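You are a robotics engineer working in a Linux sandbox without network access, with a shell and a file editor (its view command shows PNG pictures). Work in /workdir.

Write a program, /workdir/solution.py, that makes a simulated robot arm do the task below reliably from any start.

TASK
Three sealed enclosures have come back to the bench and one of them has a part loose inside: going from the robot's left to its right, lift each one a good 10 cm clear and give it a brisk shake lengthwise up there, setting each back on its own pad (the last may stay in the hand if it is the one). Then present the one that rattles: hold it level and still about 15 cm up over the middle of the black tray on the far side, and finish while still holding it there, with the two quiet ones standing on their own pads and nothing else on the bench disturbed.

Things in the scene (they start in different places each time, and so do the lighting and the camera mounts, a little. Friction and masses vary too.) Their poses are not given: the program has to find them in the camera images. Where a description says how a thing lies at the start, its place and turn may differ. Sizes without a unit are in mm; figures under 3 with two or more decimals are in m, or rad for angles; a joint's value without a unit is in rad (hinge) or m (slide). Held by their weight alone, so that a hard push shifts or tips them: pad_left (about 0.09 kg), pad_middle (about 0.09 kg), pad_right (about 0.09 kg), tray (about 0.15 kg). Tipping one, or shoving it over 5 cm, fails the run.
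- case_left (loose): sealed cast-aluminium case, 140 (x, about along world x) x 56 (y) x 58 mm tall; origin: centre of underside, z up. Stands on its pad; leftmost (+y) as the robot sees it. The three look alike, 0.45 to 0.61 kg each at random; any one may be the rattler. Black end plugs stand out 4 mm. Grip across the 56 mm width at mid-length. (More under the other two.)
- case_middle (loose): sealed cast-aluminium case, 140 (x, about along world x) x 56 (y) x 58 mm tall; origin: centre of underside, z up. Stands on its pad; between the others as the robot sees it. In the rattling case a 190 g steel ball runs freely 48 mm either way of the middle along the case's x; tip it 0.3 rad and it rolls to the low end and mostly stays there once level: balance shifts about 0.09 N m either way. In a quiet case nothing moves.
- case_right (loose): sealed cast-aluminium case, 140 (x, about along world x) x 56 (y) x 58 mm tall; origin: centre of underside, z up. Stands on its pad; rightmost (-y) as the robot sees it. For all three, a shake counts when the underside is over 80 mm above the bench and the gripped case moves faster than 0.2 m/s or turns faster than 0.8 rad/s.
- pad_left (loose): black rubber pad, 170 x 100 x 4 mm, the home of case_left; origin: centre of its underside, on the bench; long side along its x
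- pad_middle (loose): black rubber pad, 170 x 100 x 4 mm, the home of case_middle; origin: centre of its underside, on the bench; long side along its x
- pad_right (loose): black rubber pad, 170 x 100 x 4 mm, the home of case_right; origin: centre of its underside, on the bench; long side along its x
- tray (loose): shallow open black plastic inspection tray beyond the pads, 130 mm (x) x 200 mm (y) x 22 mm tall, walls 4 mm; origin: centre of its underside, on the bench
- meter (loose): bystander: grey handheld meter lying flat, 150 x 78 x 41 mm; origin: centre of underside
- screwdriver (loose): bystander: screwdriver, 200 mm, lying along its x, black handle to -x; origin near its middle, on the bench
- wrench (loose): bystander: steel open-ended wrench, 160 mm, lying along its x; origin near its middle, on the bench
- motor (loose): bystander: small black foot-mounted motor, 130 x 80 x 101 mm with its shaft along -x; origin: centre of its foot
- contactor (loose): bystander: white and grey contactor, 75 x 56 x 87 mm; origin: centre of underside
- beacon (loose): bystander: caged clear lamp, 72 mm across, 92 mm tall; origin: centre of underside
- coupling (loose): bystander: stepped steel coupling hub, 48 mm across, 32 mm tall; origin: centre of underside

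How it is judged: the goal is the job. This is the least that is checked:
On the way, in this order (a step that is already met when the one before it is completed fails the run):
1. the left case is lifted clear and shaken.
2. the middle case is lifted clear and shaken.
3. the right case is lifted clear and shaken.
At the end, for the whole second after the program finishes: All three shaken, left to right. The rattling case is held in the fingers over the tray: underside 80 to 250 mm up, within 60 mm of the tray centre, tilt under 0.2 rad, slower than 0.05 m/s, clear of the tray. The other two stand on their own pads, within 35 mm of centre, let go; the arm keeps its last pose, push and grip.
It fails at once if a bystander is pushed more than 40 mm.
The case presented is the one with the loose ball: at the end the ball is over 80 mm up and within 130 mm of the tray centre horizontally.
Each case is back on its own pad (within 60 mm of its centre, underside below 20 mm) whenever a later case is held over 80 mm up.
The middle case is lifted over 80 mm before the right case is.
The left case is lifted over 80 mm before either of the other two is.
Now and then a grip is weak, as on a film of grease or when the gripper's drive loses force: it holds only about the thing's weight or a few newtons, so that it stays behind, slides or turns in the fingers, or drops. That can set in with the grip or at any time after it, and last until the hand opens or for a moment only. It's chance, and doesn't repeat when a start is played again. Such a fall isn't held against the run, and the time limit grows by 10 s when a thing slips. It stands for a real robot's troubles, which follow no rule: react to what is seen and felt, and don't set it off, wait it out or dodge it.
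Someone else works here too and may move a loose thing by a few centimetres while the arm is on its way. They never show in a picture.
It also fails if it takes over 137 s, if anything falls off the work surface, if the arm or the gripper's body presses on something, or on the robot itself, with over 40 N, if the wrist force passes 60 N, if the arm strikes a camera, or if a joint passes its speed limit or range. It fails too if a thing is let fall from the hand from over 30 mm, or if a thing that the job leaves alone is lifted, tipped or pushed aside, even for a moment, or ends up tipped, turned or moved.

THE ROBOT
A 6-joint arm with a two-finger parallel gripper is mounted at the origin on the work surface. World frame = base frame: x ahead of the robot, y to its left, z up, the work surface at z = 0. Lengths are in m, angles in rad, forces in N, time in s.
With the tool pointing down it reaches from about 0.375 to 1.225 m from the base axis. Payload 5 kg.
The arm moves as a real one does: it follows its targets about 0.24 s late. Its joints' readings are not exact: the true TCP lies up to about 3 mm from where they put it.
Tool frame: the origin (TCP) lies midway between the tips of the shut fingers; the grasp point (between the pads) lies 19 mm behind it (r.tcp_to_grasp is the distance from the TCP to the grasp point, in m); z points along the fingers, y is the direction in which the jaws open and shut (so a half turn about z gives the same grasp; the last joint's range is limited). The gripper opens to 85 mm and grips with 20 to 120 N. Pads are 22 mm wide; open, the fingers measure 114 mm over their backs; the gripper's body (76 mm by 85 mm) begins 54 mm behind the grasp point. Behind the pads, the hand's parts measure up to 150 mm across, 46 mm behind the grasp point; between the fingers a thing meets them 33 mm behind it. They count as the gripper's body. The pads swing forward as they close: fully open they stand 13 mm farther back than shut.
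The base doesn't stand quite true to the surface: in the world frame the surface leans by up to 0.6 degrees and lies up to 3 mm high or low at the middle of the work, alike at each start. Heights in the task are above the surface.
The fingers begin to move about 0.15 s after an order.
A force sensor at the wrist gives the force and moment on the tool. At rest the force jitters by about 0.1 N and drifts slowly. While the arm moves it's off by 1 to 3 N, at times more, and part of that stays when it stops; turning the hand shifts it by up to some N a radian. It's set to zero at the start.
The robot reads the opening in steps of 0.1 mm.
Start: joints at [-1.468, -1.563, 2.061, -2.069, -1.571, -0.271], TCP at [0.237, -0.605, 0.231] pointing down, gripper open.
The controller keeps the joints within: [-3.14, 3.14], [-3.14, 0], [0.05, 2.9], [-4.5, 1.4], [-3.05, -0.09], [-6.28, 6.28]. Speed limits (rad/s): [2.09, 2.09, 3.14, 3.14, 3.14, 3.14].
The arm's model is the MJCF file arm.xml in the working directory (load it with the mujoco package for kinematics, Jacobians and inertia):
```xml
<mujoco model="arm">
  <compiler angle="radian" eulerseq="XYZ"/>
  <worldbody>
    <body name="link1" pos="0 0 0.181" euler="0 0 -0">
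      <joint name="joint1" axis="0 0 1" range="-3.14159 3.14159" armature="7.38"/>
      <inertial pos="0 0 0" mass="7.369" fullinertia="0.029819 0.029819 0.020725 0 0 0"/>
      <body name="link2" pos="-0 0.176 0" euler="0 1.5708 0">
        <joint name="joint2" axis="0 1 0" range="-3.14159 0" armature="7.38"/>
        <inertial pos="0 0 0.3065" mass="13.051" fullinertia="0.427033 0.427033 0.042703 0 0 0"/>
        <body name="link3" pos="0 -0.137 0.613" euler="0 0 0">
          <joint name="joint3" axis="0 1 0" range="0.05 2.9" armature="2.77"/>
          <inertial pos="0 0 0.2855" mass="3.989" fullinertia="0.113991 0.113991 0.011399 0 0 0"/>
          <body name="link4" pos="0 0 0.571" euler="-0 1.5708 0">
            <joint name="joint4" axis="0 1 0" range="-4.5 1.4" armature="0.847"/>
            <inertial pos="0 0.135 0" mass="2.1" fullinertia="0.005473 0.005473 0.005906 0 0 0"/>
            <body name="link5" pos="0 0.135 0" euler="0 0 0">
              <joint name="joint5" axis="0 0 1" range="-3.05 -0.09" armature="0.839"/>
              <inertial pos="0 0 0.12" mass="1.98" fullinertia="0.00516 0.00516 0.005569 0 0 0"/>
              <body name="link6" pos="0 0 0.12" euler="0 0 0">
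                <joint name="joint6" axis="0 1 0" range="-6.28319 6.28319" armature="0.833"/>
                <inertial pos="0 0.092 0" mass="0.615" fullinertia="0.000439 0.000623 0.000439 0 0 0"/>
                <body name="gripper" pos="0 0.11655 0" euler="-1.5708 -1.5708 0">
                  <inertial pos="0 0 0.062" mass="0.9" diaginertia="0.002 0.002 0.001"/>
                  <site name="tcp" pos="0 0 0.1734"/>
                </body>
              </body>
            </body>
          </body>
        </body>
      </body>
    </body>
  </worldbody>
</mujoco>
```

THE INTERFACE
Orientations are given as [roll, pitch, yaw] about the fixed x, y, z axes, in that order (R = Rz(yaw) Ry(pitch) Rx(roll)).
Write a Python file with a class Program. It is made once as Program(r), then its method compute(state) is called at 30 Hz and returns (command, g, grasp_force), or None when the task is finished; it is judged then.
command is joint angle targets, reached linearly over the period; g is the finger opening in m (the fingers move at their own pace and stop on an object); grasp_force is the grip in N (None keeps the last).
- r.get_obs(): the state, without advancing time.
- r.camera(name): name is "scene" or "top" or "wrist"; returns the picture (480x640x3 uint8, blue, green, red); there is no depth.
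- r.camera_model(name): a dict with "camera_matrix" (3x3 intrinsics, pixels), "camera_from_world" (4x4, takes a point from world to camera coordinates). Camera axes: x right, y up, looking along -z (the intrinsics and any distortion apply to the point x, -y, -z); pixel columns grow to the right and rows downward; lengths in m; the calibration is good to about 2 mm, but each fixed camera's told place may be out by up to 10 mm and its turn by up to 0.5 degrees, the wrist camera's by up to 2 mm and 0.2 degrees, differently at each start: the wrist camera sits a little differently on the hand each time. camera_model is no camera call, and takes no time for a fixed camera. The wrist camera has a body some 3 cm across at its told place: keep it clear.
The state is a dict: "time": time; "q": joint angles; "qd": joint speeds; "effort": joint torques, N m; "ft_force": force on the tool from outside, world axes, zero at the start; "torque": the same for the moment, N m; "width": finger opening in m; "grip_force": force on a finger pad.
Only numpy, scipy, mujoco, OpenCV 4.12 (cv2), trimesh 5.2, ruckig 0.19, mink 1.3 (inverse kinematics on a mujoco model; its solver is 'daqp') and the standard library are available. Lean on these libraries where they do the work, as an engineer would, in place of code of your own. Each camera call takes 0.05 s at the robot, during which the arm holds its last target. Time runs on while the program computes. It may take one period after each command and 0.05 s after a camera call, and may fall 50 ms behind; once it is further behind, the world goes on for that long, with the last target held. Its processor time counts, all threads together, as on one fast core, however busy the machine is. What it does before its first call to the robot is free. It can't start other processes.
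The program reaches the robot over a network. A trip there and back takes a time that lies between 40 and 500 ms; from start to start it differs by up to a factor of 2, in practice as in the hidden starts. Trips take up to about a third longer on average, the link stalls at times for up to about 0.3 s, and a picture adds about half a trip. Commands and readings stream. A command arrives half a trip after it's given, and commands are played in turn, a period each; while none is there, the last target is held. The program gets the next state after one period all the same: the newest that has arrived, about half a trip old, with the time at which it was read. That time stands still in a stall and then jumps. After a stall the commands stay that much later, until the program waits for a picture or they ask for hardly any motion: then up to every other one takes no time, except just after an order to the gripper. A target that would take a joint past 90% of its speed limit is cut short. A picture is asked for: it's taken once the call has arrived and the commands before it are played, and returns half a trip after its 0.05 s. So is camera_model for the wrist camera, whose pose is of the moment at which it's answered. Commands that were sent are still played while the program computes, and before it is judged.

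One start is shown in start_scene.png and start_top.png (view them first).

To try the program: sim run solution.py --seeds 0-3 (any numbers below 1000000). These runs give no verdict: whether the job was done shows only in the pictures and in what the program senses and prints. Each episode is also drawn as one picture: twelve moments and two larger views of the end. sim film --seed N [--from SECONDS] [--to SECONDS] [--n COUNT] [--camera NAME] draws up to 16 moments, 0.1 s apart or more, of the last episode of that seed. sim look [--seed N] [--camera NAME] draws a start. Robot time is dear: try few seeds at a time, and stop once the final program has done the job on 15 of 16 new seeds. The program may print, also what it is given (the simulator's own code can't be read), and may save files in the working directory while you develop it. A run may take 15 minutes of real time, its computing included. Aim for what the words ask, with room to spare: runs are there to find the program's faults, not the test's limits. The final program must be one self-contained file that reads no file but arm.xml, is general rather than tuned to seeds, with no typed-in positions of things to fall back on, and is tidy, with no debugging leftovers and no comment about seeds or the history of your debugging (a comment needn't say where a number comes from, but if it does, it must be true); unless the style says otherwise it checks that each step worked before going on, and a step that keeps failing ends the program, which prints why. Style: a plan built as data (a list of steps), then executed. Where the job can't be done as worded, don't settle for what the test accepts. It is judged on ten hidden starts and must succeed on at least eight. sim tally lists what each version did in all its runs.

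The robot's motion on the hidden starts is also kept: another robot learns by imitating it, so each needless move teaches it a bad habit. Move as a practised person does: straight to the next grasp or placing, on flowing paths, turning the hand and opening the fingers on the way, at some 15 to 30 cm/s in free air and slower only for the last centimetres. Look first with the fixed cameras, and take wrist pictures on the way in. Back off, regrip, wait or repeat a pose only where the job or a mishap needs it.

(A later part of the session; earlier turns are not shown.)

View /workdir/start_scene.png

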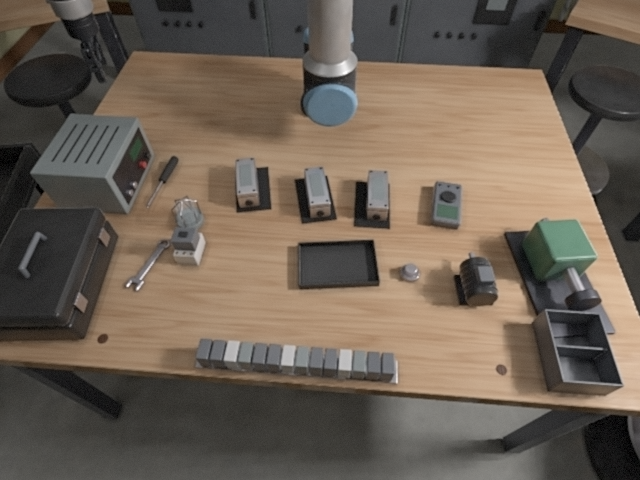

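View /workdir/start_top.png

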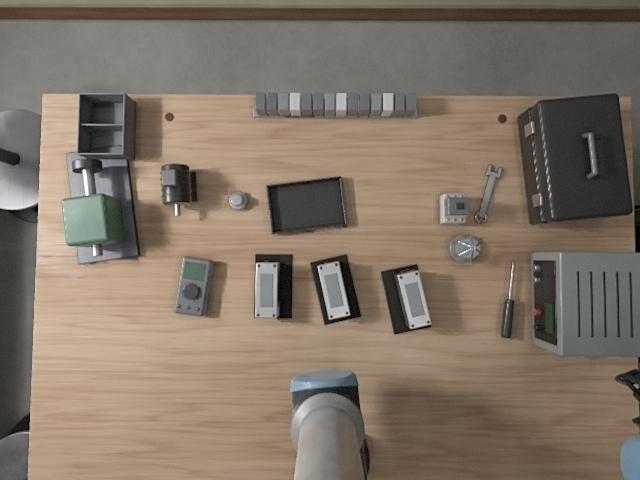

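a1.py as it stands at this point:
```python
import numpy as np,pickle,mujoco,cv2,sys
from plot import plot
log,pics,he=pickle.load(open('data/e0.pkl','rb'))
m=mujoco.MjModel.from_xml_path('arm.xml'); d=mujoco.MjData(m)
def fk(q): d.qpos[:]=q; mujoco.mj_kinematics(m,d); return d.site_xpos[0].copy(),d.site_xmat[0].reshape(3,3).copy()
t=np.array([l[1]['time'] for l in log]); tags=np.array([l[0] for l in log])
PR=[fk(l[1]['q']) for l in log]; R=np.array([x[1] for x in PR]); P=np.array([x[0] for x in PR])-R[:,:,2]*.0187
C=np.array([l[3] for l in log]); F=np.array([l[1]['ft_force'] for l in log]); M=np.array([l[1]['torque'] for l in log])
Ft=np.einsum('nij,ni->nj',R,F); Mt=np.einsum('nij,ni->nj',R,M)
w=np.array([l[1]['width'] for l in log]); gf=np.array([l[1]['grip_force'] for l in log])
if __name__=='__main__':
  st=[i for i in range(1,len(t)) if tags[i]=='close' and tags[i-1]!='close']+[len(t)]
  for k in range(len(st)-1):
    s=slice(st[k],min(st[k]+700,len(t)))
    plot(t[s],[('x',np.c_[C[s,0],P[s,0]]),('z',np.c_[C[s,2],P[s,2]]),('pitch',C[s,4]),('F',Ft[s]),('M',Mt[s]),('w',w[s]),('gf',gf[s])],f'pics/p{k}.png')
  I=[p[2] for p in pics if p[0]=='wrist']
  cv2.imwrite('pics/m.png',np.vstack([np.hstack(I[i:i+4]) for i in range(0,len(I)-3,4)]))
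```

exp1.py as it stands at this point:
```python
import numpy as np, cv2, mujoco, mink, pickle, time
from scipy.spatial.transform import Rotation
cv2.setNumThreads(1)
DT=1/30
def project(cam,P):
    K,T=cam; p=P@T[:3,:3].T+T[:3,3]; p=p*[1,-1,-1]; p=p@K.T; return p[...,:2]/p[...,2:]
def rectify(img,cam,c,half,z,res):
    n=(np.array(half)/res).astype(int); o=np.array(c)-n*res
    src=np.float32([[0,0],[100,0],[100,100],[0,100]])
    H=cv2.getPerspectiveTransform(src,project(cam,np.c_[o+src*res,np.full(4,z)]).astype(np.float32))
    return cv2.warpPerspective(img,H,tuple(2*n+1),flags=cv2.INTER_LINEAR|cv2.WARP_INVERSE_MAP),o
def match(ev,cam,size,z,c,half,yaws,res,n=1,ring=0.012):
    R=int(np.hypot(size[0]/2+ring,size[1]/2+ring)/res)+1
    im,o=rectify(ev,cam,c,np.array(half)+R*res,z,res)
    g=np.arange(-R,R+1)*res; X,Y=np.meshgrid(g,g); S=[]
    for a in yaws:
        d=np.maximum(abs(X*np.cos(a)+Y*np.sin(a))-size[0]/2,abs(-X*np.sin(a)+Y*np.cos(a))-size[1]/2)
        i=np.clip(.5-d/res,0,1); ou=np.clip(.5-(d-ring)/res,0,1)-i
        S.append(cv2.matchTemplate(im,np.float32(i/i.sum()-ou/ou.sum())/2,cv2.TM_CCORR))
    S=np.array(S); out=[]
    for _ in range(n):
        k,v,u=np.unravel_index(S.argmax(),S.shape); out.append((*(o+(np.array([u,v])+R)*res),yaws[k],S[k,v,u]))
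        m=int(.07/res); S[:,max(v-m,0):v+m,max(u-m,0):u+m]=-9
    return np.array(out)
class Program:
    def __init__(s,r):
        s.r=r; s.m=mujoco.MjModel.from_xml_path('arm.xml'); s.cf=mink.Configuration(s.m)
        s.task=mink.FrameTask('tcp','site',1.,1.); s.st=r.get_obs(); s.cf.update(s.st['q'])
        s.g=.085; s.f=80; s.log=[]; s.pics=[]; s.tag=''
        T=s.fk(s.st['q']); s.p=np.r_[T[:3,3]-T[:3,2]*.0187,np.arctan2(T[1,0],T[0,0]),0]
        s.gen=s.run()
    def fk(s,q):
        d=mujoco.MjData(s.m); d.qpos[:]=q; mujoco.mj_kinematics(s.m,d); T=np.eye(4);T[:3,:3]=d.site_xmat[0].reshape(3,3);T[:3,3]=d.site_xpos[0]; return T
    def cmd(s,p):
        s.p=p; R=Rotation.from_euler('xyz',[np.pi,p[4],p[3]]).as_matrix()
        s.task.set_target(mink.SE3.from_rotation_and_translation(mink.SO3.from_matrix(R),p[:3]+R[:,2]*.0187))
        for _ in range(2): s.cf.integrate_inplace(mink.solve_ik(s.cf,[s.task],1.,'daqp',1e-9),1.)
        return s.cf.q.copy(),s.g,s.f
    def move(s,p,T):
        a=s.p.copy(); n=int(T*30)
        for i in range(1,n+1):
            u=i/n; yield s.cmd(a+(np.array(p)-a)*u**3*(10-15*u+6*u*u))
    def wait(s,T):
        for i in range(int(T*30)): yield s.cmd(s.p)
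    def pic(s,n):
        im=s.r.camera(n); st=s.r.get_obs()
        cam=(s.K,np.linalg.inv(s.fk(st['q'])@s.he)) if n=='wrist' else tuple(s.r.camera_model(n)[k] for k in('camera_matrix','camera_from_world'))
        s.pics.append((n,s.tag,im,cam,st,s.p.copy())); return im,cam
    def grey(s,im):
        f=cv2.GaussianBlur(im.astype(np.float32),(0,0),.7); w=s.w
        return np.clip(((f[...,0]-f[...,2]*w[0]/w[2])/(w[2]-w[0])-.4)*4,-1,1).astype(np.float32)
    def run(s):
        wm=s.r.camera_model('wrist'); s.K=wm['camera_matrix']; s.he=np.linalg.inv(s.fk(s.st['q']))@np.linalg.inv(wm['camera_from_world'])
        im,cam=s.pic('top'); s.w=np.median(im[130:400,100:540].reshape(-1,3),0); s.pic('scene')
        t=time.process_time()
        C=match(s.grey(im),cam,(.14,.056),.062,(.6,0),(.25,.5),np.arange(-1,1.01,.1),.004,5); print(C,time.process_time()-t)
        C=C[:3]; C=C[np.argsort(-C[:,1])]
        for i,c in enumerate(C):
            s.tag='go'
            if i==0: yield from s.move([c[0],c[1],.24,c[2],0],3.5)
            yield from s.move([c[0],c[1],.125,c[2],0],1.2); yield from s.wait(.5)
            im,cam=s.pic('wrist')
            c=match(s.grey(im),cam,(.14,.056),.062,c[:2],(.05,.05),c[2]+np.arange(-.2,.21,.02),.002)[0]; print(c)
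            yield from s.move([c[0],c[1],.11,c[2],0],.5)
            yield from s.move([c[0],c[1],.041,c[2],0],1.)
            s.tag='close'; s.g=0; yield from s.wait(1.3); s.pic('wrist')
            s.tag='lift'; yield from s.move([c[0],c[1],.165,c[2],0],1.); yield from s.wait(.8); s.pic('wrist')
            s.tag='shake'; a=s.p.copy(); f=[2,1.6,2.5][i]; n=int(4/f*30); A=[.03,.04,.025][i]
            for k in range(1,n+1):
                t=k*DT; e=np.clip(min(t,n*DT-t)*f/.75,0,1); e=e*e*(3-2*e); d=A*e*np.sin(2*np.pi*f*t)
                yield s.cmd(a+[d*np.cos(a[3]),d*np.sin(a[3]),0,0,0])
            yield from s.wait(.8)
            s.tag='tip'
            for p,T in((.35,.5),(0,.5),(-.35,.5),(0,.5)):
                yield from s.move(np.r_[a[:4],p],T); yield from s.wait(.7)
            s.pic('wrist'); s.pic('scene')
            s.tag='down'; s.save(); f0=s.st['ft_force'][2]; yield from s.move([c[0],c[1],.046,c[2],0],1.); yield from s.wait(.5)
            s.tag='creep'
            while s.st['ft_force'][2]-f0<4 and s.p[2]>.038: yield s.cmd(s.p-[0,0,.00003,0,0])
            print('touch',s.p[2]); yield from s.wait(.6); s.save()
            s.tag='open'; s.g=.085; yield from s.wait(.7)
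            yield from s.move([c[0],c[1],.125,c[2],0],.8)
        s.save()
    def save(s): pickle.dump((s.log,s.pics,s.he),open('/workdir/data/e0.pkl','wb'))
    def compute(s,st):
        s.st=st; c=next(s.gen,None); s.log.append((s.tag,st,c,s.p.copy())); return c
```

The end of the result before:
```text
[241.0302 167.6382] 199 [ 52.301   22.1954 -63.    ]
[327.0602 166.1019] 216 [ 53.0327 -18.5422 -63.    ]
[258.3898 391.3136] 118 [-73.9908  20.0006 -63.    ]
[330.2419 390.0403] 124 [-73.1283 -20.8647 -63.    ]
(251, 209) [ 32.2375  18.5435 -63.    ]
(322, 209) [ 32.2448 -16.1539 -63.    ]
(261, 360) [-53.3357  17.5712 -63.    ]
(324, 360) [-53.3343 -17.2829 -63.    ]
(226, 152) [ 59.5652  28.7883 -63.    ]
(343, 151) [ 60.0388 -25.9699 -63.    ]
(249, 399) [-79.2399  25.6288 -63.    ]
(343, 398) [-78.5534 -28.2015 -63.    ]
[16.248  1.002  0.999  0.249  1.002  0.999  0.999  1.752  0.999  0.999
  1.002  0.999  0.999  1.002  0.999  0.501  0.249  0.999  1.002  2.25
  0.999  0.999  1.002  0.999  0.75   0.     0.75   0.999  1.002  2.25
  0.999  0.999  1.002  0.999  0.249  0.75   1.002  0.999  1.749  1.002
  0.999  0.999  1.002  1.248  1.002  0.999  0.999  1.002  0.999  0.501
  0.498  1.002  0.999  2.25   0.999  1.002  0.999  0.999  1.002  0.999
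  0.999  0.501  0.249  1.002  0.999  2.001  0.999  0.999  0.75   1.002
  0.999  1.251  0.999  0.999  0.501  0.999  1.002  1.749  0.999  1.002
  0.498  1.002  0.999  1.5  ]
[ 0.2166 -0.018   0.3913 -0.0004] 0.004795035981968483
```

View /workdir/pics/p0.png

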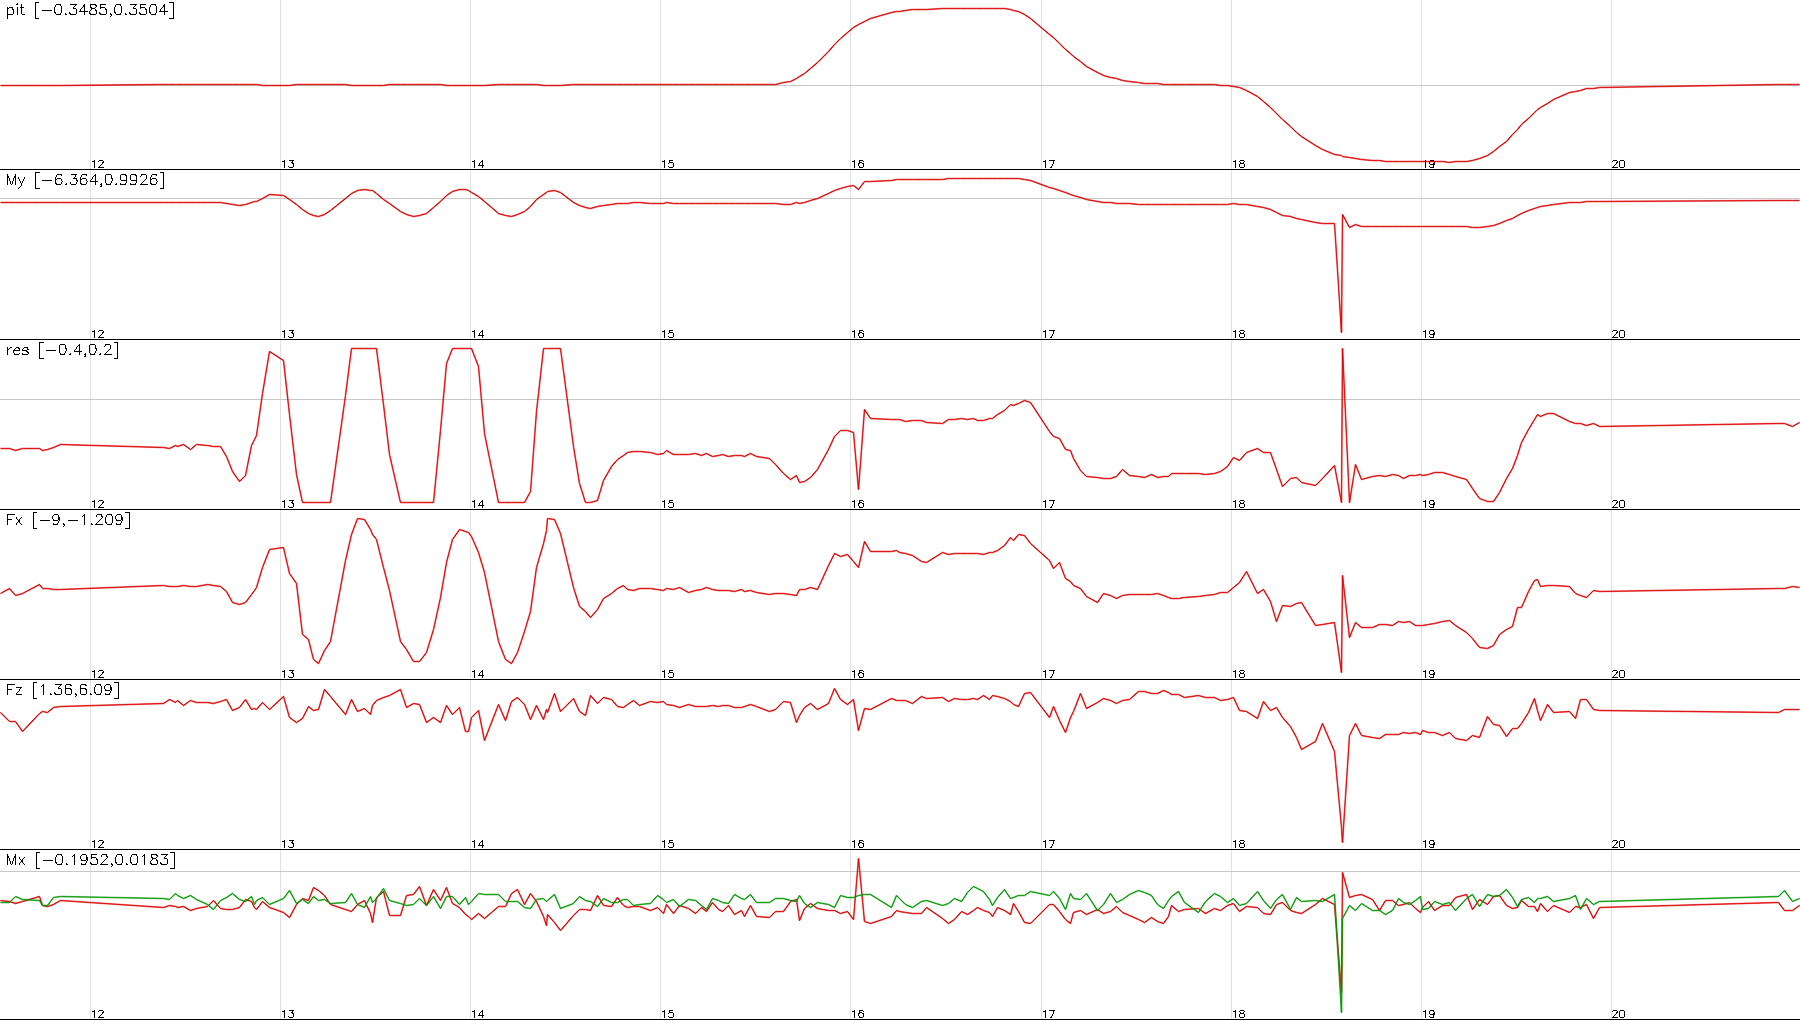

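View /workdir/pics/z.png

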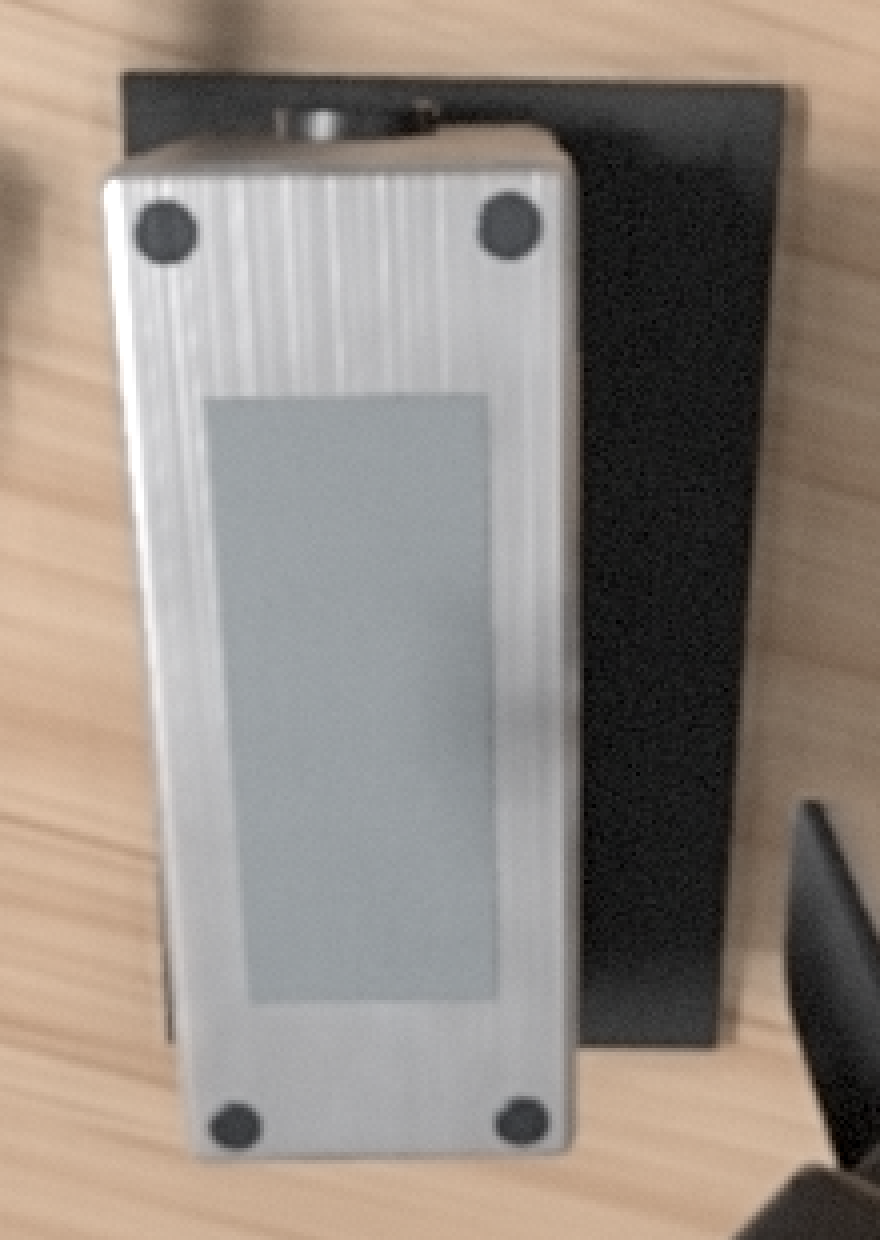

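```bash
cd /workdir; cp data/e0.pkl data/e_first.pkl; python - <<'E'
s=open('exp1.py').read()
a=s.index("            yield from s.move([c[0],c[1],.041,c[2],0],1.)"); b=s.index("            s.tag='open'")
s=s[:a]+'''            yield from s.move([c[0],c[1],.041,c[2],0],1.); yield from s.wait(.3)
            s.tag='close'; s.g=.045; s.f=20; yield from s.wait(1.2); s.pic('wrist')
            s.tag='lift'
            for k,x in enumerate(s.move([c[0],c[1],.165,c[2],0],1.)):
                if k==13: s.f=70
                yield x
            s.tag='shake'; a=s.p.copy(); f=30/18; n=63; A=.06
            for k in range(1,n+1):
                t=k*DT; e=np.clip(min(t,n*DT-t)*f/.5,0,1); e=e*e*(3-2*e); d=A*e*np.sin(2*np.pi*f*t)
                yield s.cmd(a+[d*np.cos(a[3]),d*np.sin(a[3]),0,0,0])
            s.tag='tip'
            for p,T,W in((.35,.65,.2),(-.35,1.2,.3),(0,.65,1.)):
                yield from s.move(np.r_[a[:4],p],T); yield from s.wait(W)
            s.pic('wrist'); s.f=20; s.save()
            s.tag='down'; yield from s.move([c[0],c[1],.044,c[2],0],1.); yield from s.wait(.5); s.pic('wrist'); s.save()
            s.tag='creep'
            if i==2:
                for k in range(60):
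                    yield s.cmd(s.p-[0,0,.00015,0,0])
                    if k%5==0: print(s.p[2],s.st['ft_force'],s.st['grip_force'])
            yield from s.wait(.6); s.save()
'''+s[b:]
open('exp1.py','w').write(s)
E
sim run exp1.py --seeds 2; python a1.py
```

View /workdir/pics/p2.png

View /workdir/pics/m.png

```text
seed 2: stopped at 58.24 s: the force at the wrist passed 60 N (58.24 s)
  peaks (forces smoothed over 0.04 s; joint_speed as a share of its limit): {'wrist_N': 60.94, 'joint_speed': 0.52}
  printed:
    [[ 4.92000000e-01  2.20000000e-01 -2.00000000e-01  8.17165852e-01]
     [ 5.00000000e-01  4.00000000e-02 -1.00000000e-01  8.04981828e-01]
     [ 5.52000000e-01 -1.52000000e-01 -2.22044605e-16  7.59815216e-01]
     [ 4.96000000e-01  4.24000000e-01  4.00000000e-01  5.21764636e-01]
     [ 5.88000000e-01 -3.68000000e-01 -5.00000000e-01  4.26562399e-01]] 0.03509585900000001
    [ 0.478       0.218      -0.22        0.83425498]
    [ 0.486       0.04       -0.1         0.80331928]
    [ 0.54       -0.154      -0.06        0.78350997]
    0.04385 [-0.04755118  0.96413147 -5.1895046 ] 82.14601635932922
    0.04310000000000001 [-0.07056688  0.93598483 -5.29963089] 82.17008829116821
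    0.042350000000000027 [-0.10316659  0.87715181 -5.30031856] 82.15173840522766
    0.04160000000000004 [-0.07150929  0.8463823  -5.23861563] 82.17041373252869
    0.04085000000000005 [-0.12683687  1.11114399 -5.23842094] 82.15237498283386
    0.040100000000000066 [-0.26708321  1.01587031 -5.13534955] 82.1432089805603
    0.03935000000000008 [-0.10988567  1.02762302 -5.02011526] 82.15803623199463
    0.03860000000000009 [-0.34129703  0.90918241 -5.08588685] 82.15874075889587
seed 2 drawn, picture: /workdir/pics/film_5_2.png
1 run
```

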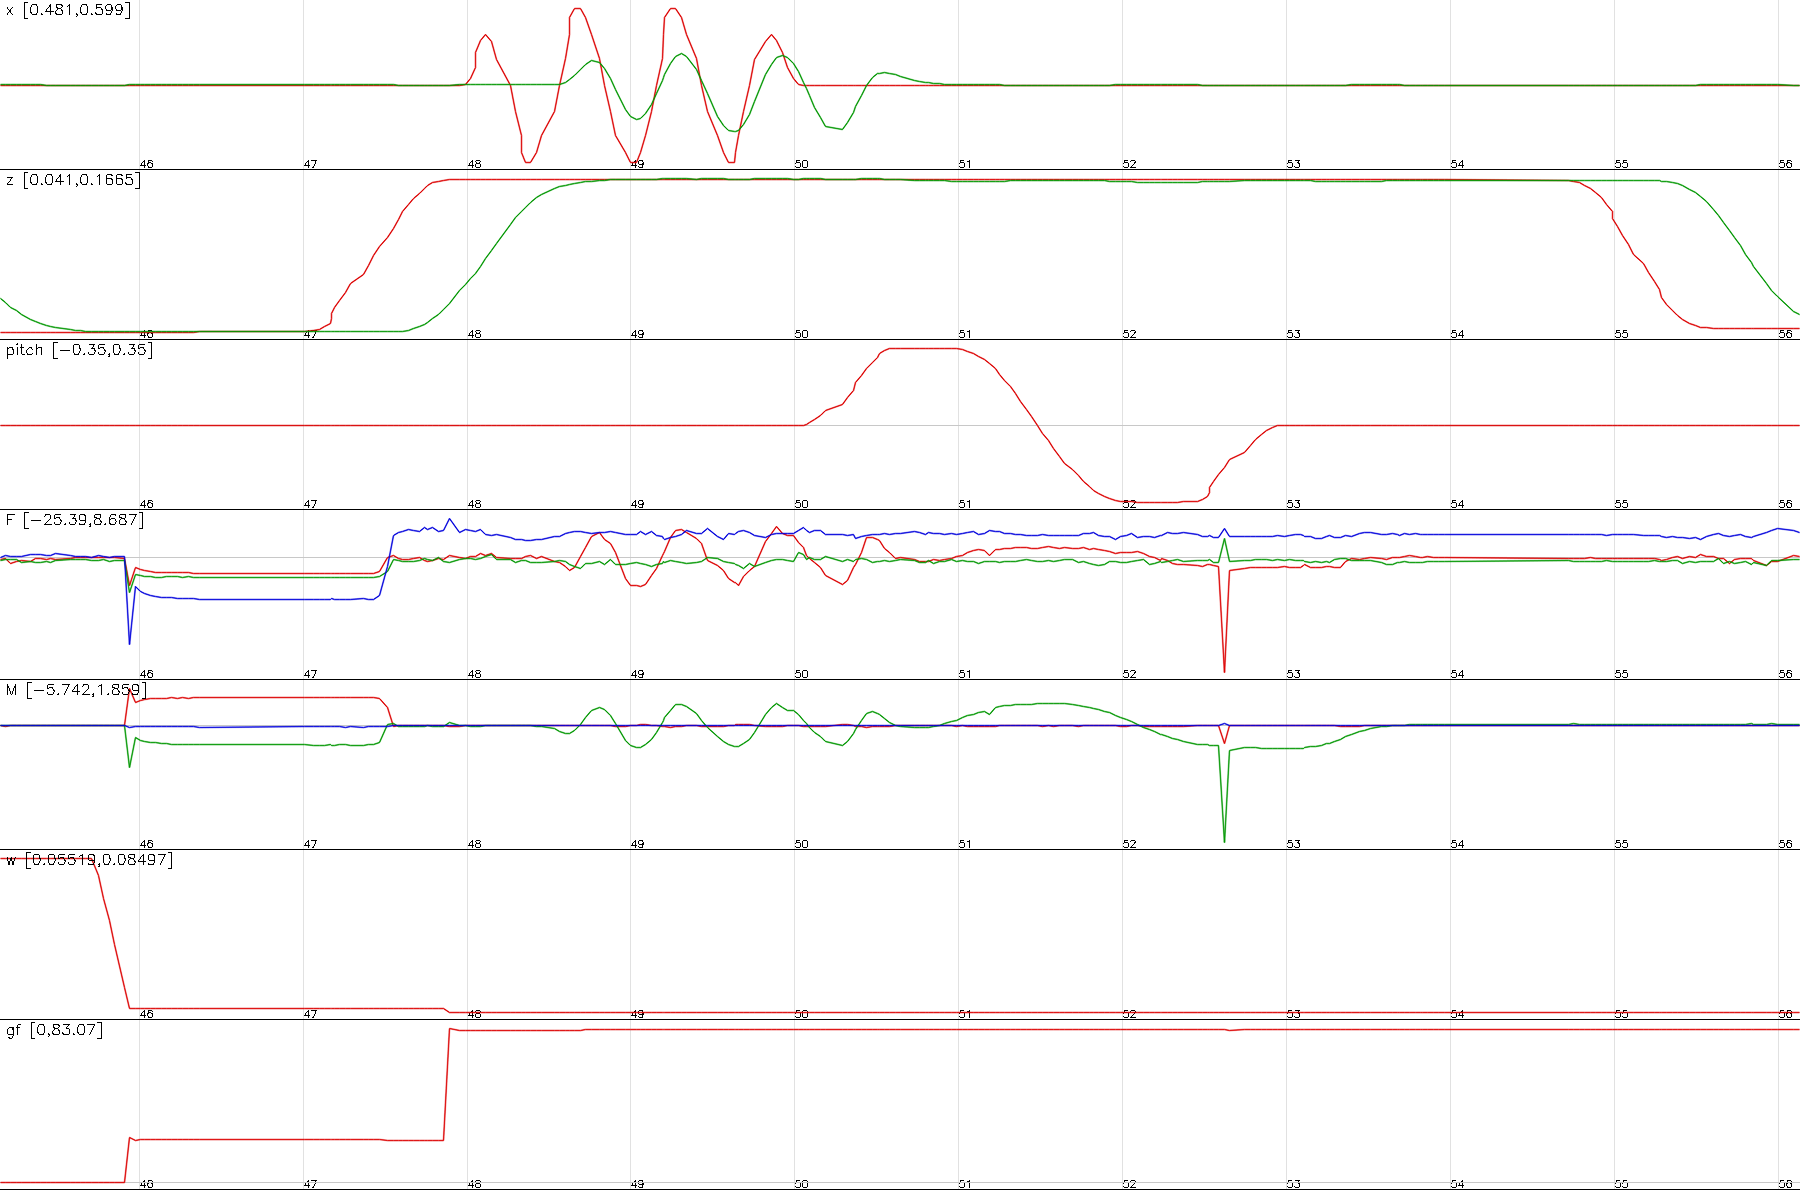

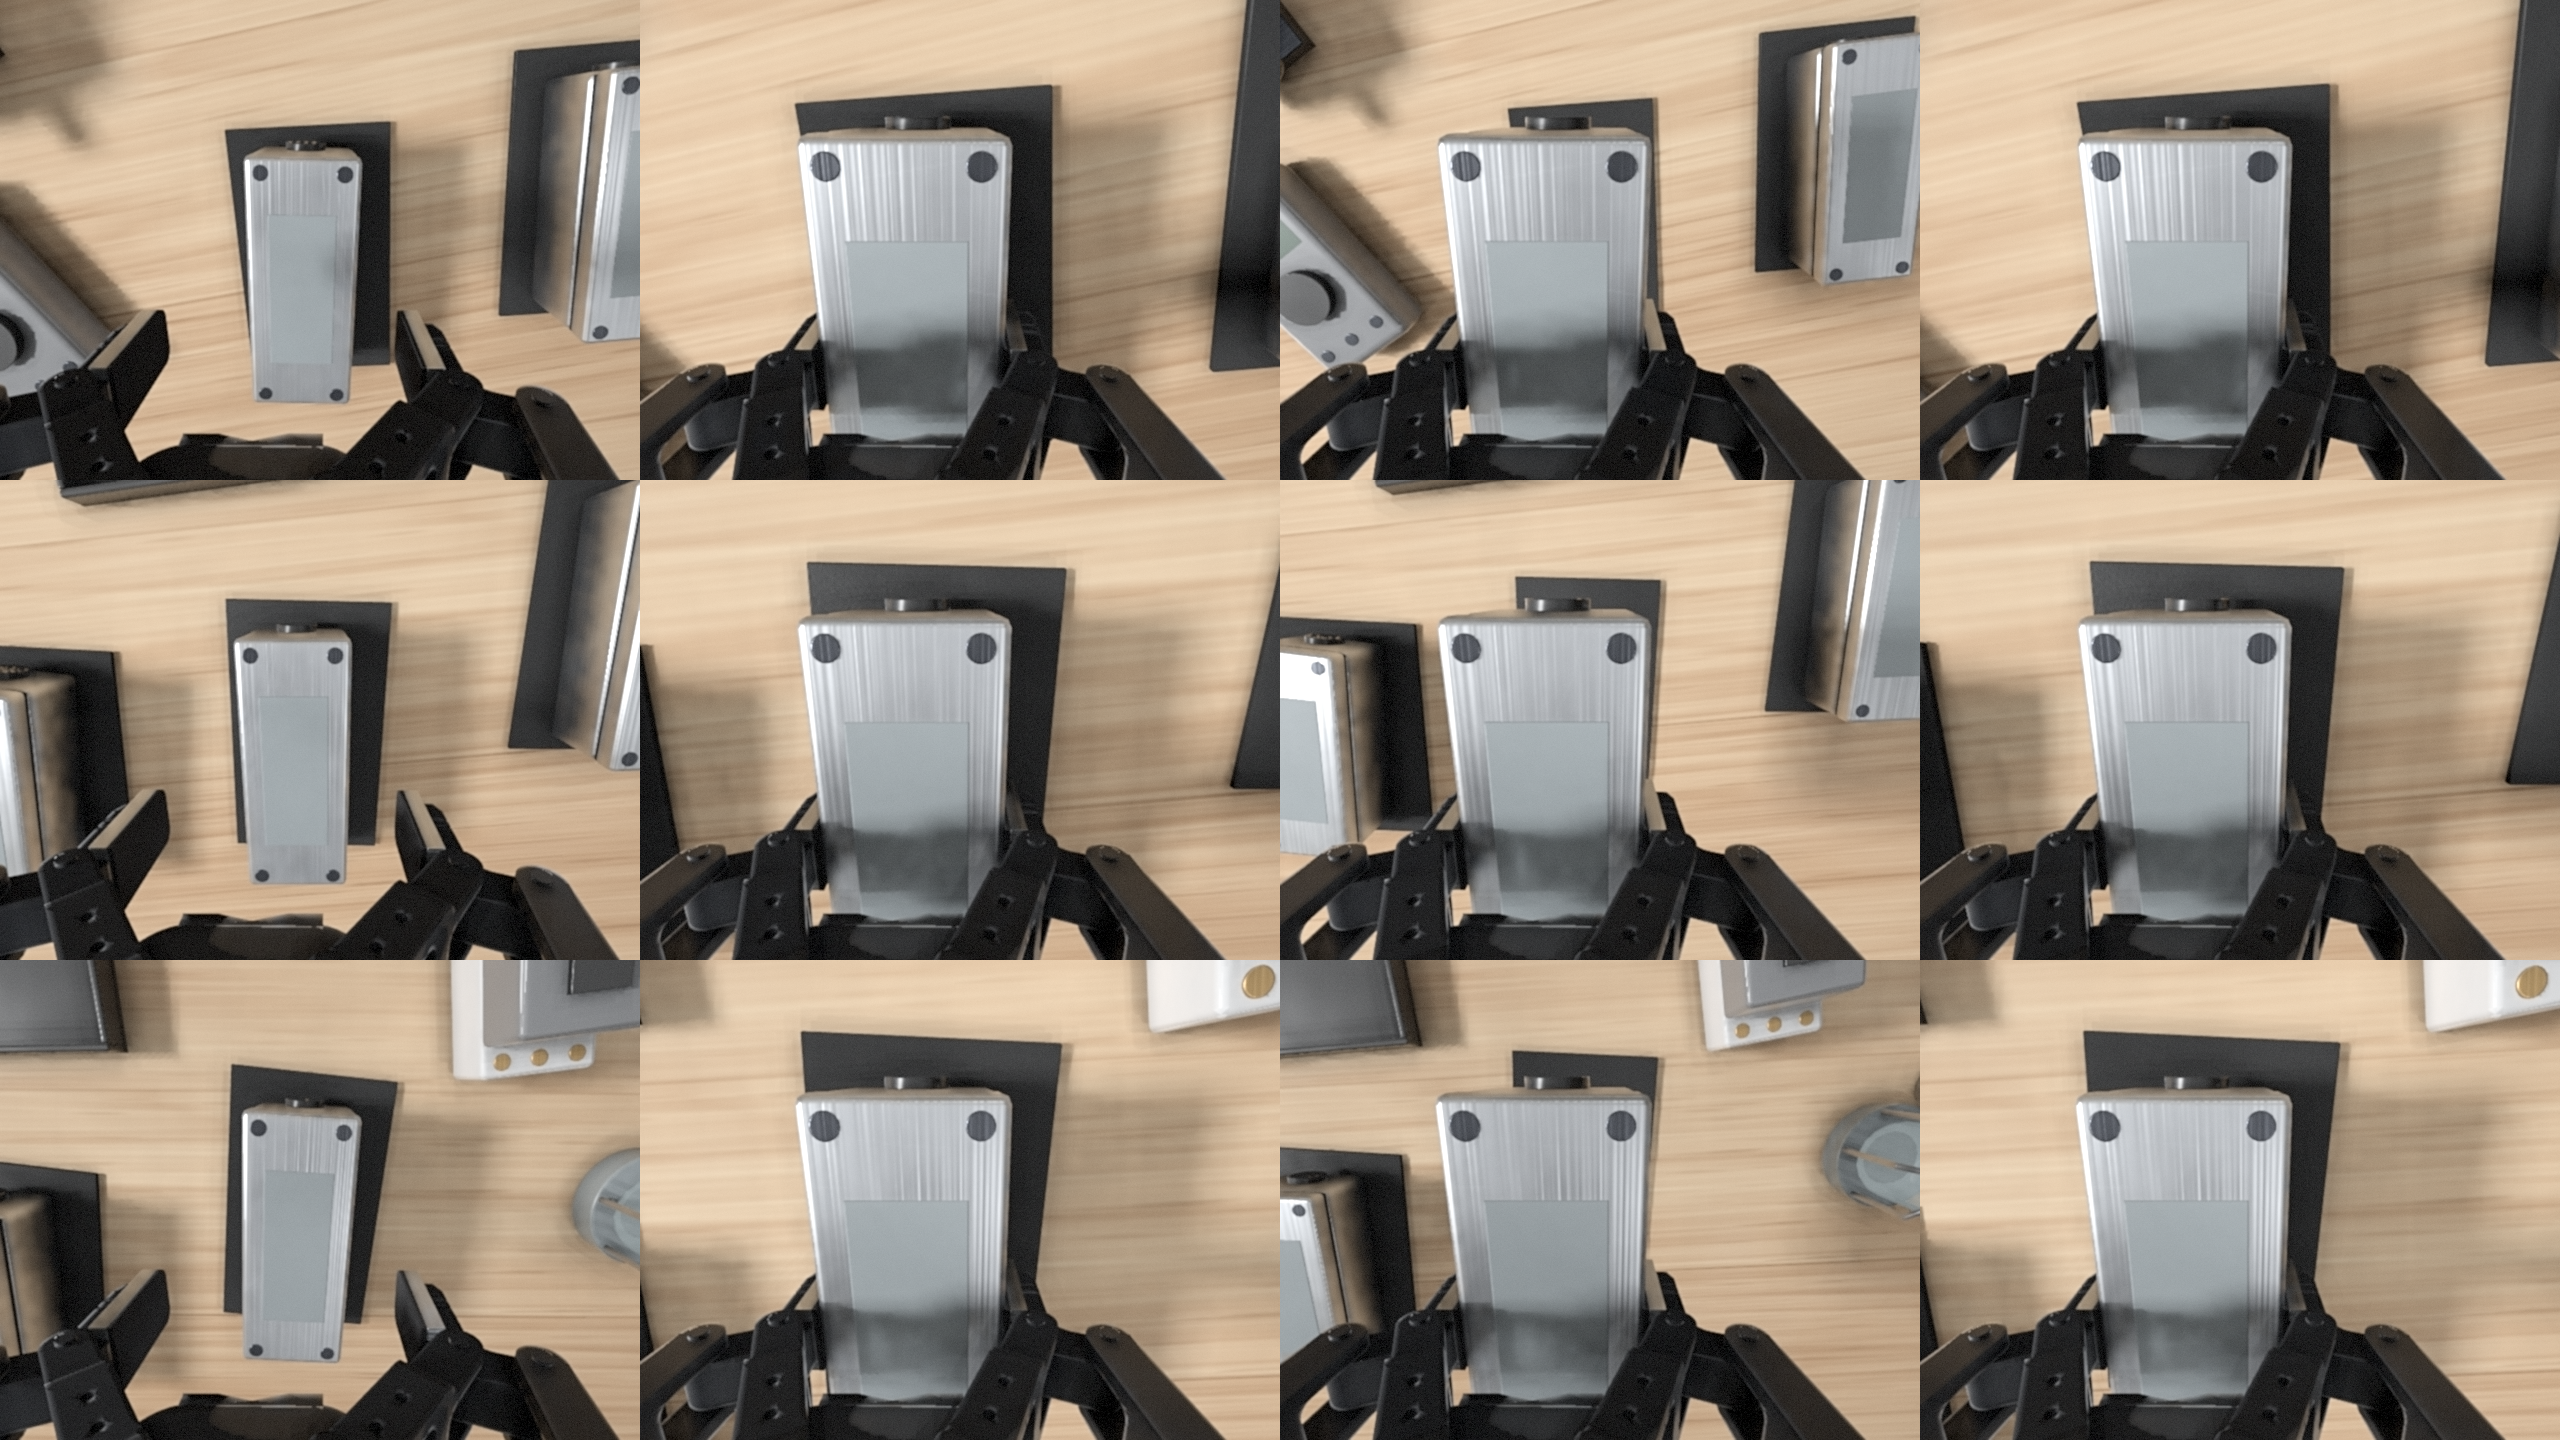

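```bash
cd /workdir; cp data/e0.pkl data/e_second.pkl; sed -i 's/if k==13: s.f=70/pass/; s/if i==2:/if i==0:/; s/if k%5==0: print/if k%3==0: print/; s/\.00015,0,0/.0002,0,0/; s/            s.tag=.open./            s.pic("wrist"); s.save(); return\n&/' exp1.py; sim run exp1.py --seeds 0; python a1.py
cat > a3.py <<'E'
from a1 import *
pr=cv2.SimpleBlobDetector_Params(); pr.minArea=60; pr.maxArea=1500; pr.filterByCircularity=True; pr.minCircularity=.7; pr.filterByConvexity=True; pr.minConvexity=.9; pr.minInertiaRatio=.4; pr.minThreshold=50; pr.maxThreshold=200; pr.thresholdStep=15
det=cv2.SimpleBlobDetector_create(pr)
import time
for f in('e0','e_first','e_second'):
  for p in pickle.load(open(f'data/{f}.pkl','rb'))[1]:
    if p[0]=='wrist':
        t0=time.time(); k=det.detect(cv2.GaussianBlur(p[2][...,1],(0,0),1)); print(f,p[1],round(time.time()-t0,3),sorted((round(x.pt[0],1),round(x.pt[1],1),round(x.size)) for x in k))
E
python a3.py
```

```text
seed 0: stopped at 21.00 s: the force at the wrist passed 60 N (21.0 s)
  peaks (forces smoothed over 0.04 s; joint_speed as a share of its limit): {'wrist_N': 60.04, 'joint_speed': 0.59}
  printed:
    [[ 4.76000000e-01 -1.52000000e-01  2.00000000e-01  7.58765221e-01]
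     [ 5.36000000e-01  3.16000000e-01  3.00000000e-01  7.50471115e-01]
     [ 4.32000000e-01  5.60000000e-02 -1.00000000e-01  7.45506406e-01]
     [ 5.08000000e-01  4.60000000e-01 -2.22044605e-16  5.18886268e-01]
     [ 5.80000000e-01 -3.32000000e-01 -1.00000000e+00  3.98243099e-01]] 0.01839360099999998
    [0.526      0.314      0.32       0.88932657]
    0.0438 [-4.13182469 -2.47556053 -5.34604293] 24.236225187778473
    0.0432 [-4.15901242 -2.43728879 -5.33540125] 24.2294642329216
    0.042600000000000006 [-4.17327435 -2.37818607 -5.41856442] 24.237146079540253
    0.04200000000000001 [-4.2093785  -2.45721538 -5.18513068] 24.235786199569702
    0.04140000000000001 [-4.14051622 -2.49142772 -5.2351382 ] 24.238112568855286
    0.04080000000000002 [-4.28686942 -2.52398712 -5.29905269] 24.235754907131195
    0.04020000000000002 [-4.08927516 -2.66702421 -5.36251792] 24.22917902469635
    0.039600000000000024 [-4.03779544 -2.50673533 -5.30269622] 24.23703521490097
    0.03900000000000003 [-4.00332881 -2.66643398 -5.30662516] 24.230672121047974
    0.03840000000000003 [-3.9505219  -2.74984603 -5.57249609] 24.233061969280243
    0.037800000000000035 [-18.339483    -8.91161528  21.80562564] 27.028478980064392
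    0.03720000000000004 [-34.09998044 -15.0205061   50.80175507] 30.115599632263184
seed 0 drawn, picture: /workdir/pics/film_6_0.png
1 run
e0 go 0.005 [(30.3, 328.8, 17), (71.4, 341.9, 16), (147.9, 67.4, 12), (241.1, 167.7, 17), (258.6, 391.6, 14), (326.9, 166.1, 18), (330.2, 390.2, 13)]
e0 close 0.003 [(185.8, 166.9, 31), (343.6, 167.0, 32)]
e0 tip 0.004 [(30.7, 269.0, 17), (66.7, 281.5, 16), (102.4, 294.5, 14), (185.5, 167.3, 31), (343.5, 167.3, 32), (625.9, 403.7, 12)]
e0 down 0.004 [(185.5, 167.3, 31), (343.4, 167.3, 32)]
e_first go 0.004 [(30.3, 328.8, 17), (71.4, 341.9, 16), (147.9, 67.4, 12), (241.1, 167.7, 17), (258.6, 391.6, 14), (326.9, 166.1, 18), (330.2, 390.2, 13)]
e_first close 0.003 [(186.7, 166.6, 31), (343.5, 166.7, 32)]
e_first lift 0.004 [(30.6, 269.0, 17), (66.9, 281.7, 16), (102.3, 294.4, 14), (186.8, 166.5, 31), (343.6, 166.6, 32), (625.9, 403.6, 12)]
e_first tip 0.004 [(30.6, 269.1, 17), (66.6, 281.7, 16), (102.3, 294.6, 14), (186.8, 166.6, 31), (343.6, 166.7, 32), (625.9, 403.9, 12)]
e_second go 0.004 [(259.9, 172.6, 16), (265.5, 393.3, 13), (336.3, 394.7, 14), (344.8, 174.4, 17), (600.0, 332.3, 15)]
e_second close 0.003 [(185.5, 166.0, 31), (341.7, 166.4, 32)]
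e_second tip 0.004 [(48.7, 356.5, 14), (72.1, 339.2, 14), (96.3, 321.6, 14), (185.9, 165.9, 31), (341.7, 166.3, 32), (555.5, 274.3, 13), (569.1, 56.3, 16), (621.7, 266.9, 12)]
e_second down 0.003 [(185.8, 165.9, 31), (341.6, 166.3, 32)]
e_second go 0.004 [(249.9, 175.3, 16), (261.9, 395.5, 13), (332.7, 395.6, 13), (334.8, 175.4, 17), (629.1, 279.0, 15)]
e_second close 0.003 [(185.9, 168.0, 31), (341.0, 168.1, 32)]
e_second tip 0.004 [(38.7, 188.2, 12), (186.1, 167.9, 31), (341.1, 168.0, 32), (582.1, 230.5, 13)]
e_second down 0.003 [(186.1, 167.9, 30), (341.1, 168.0, 32)]
e_second go 0.004 [(255.9, 390.2, 13), (258.2, 167.7, 17), (327.0, 393.5, 13), (343.5, 172.6, 17), (502.5, 101.1, 19)]
e_second close 0.004 [(184.5, 165.9, 32), (340.7, 165.6, 32), (619.6, 21.1, 33)]
e_second tip 0.004 [(18.7, 250.2, 13), (184.7, 165.8, 32), (340.8, 165.6, 32)]
e_second down 0.004 [(184.7, 165.8, 32), (340.8, 165.6, 32), (613.0, 21.3, 31)]
```

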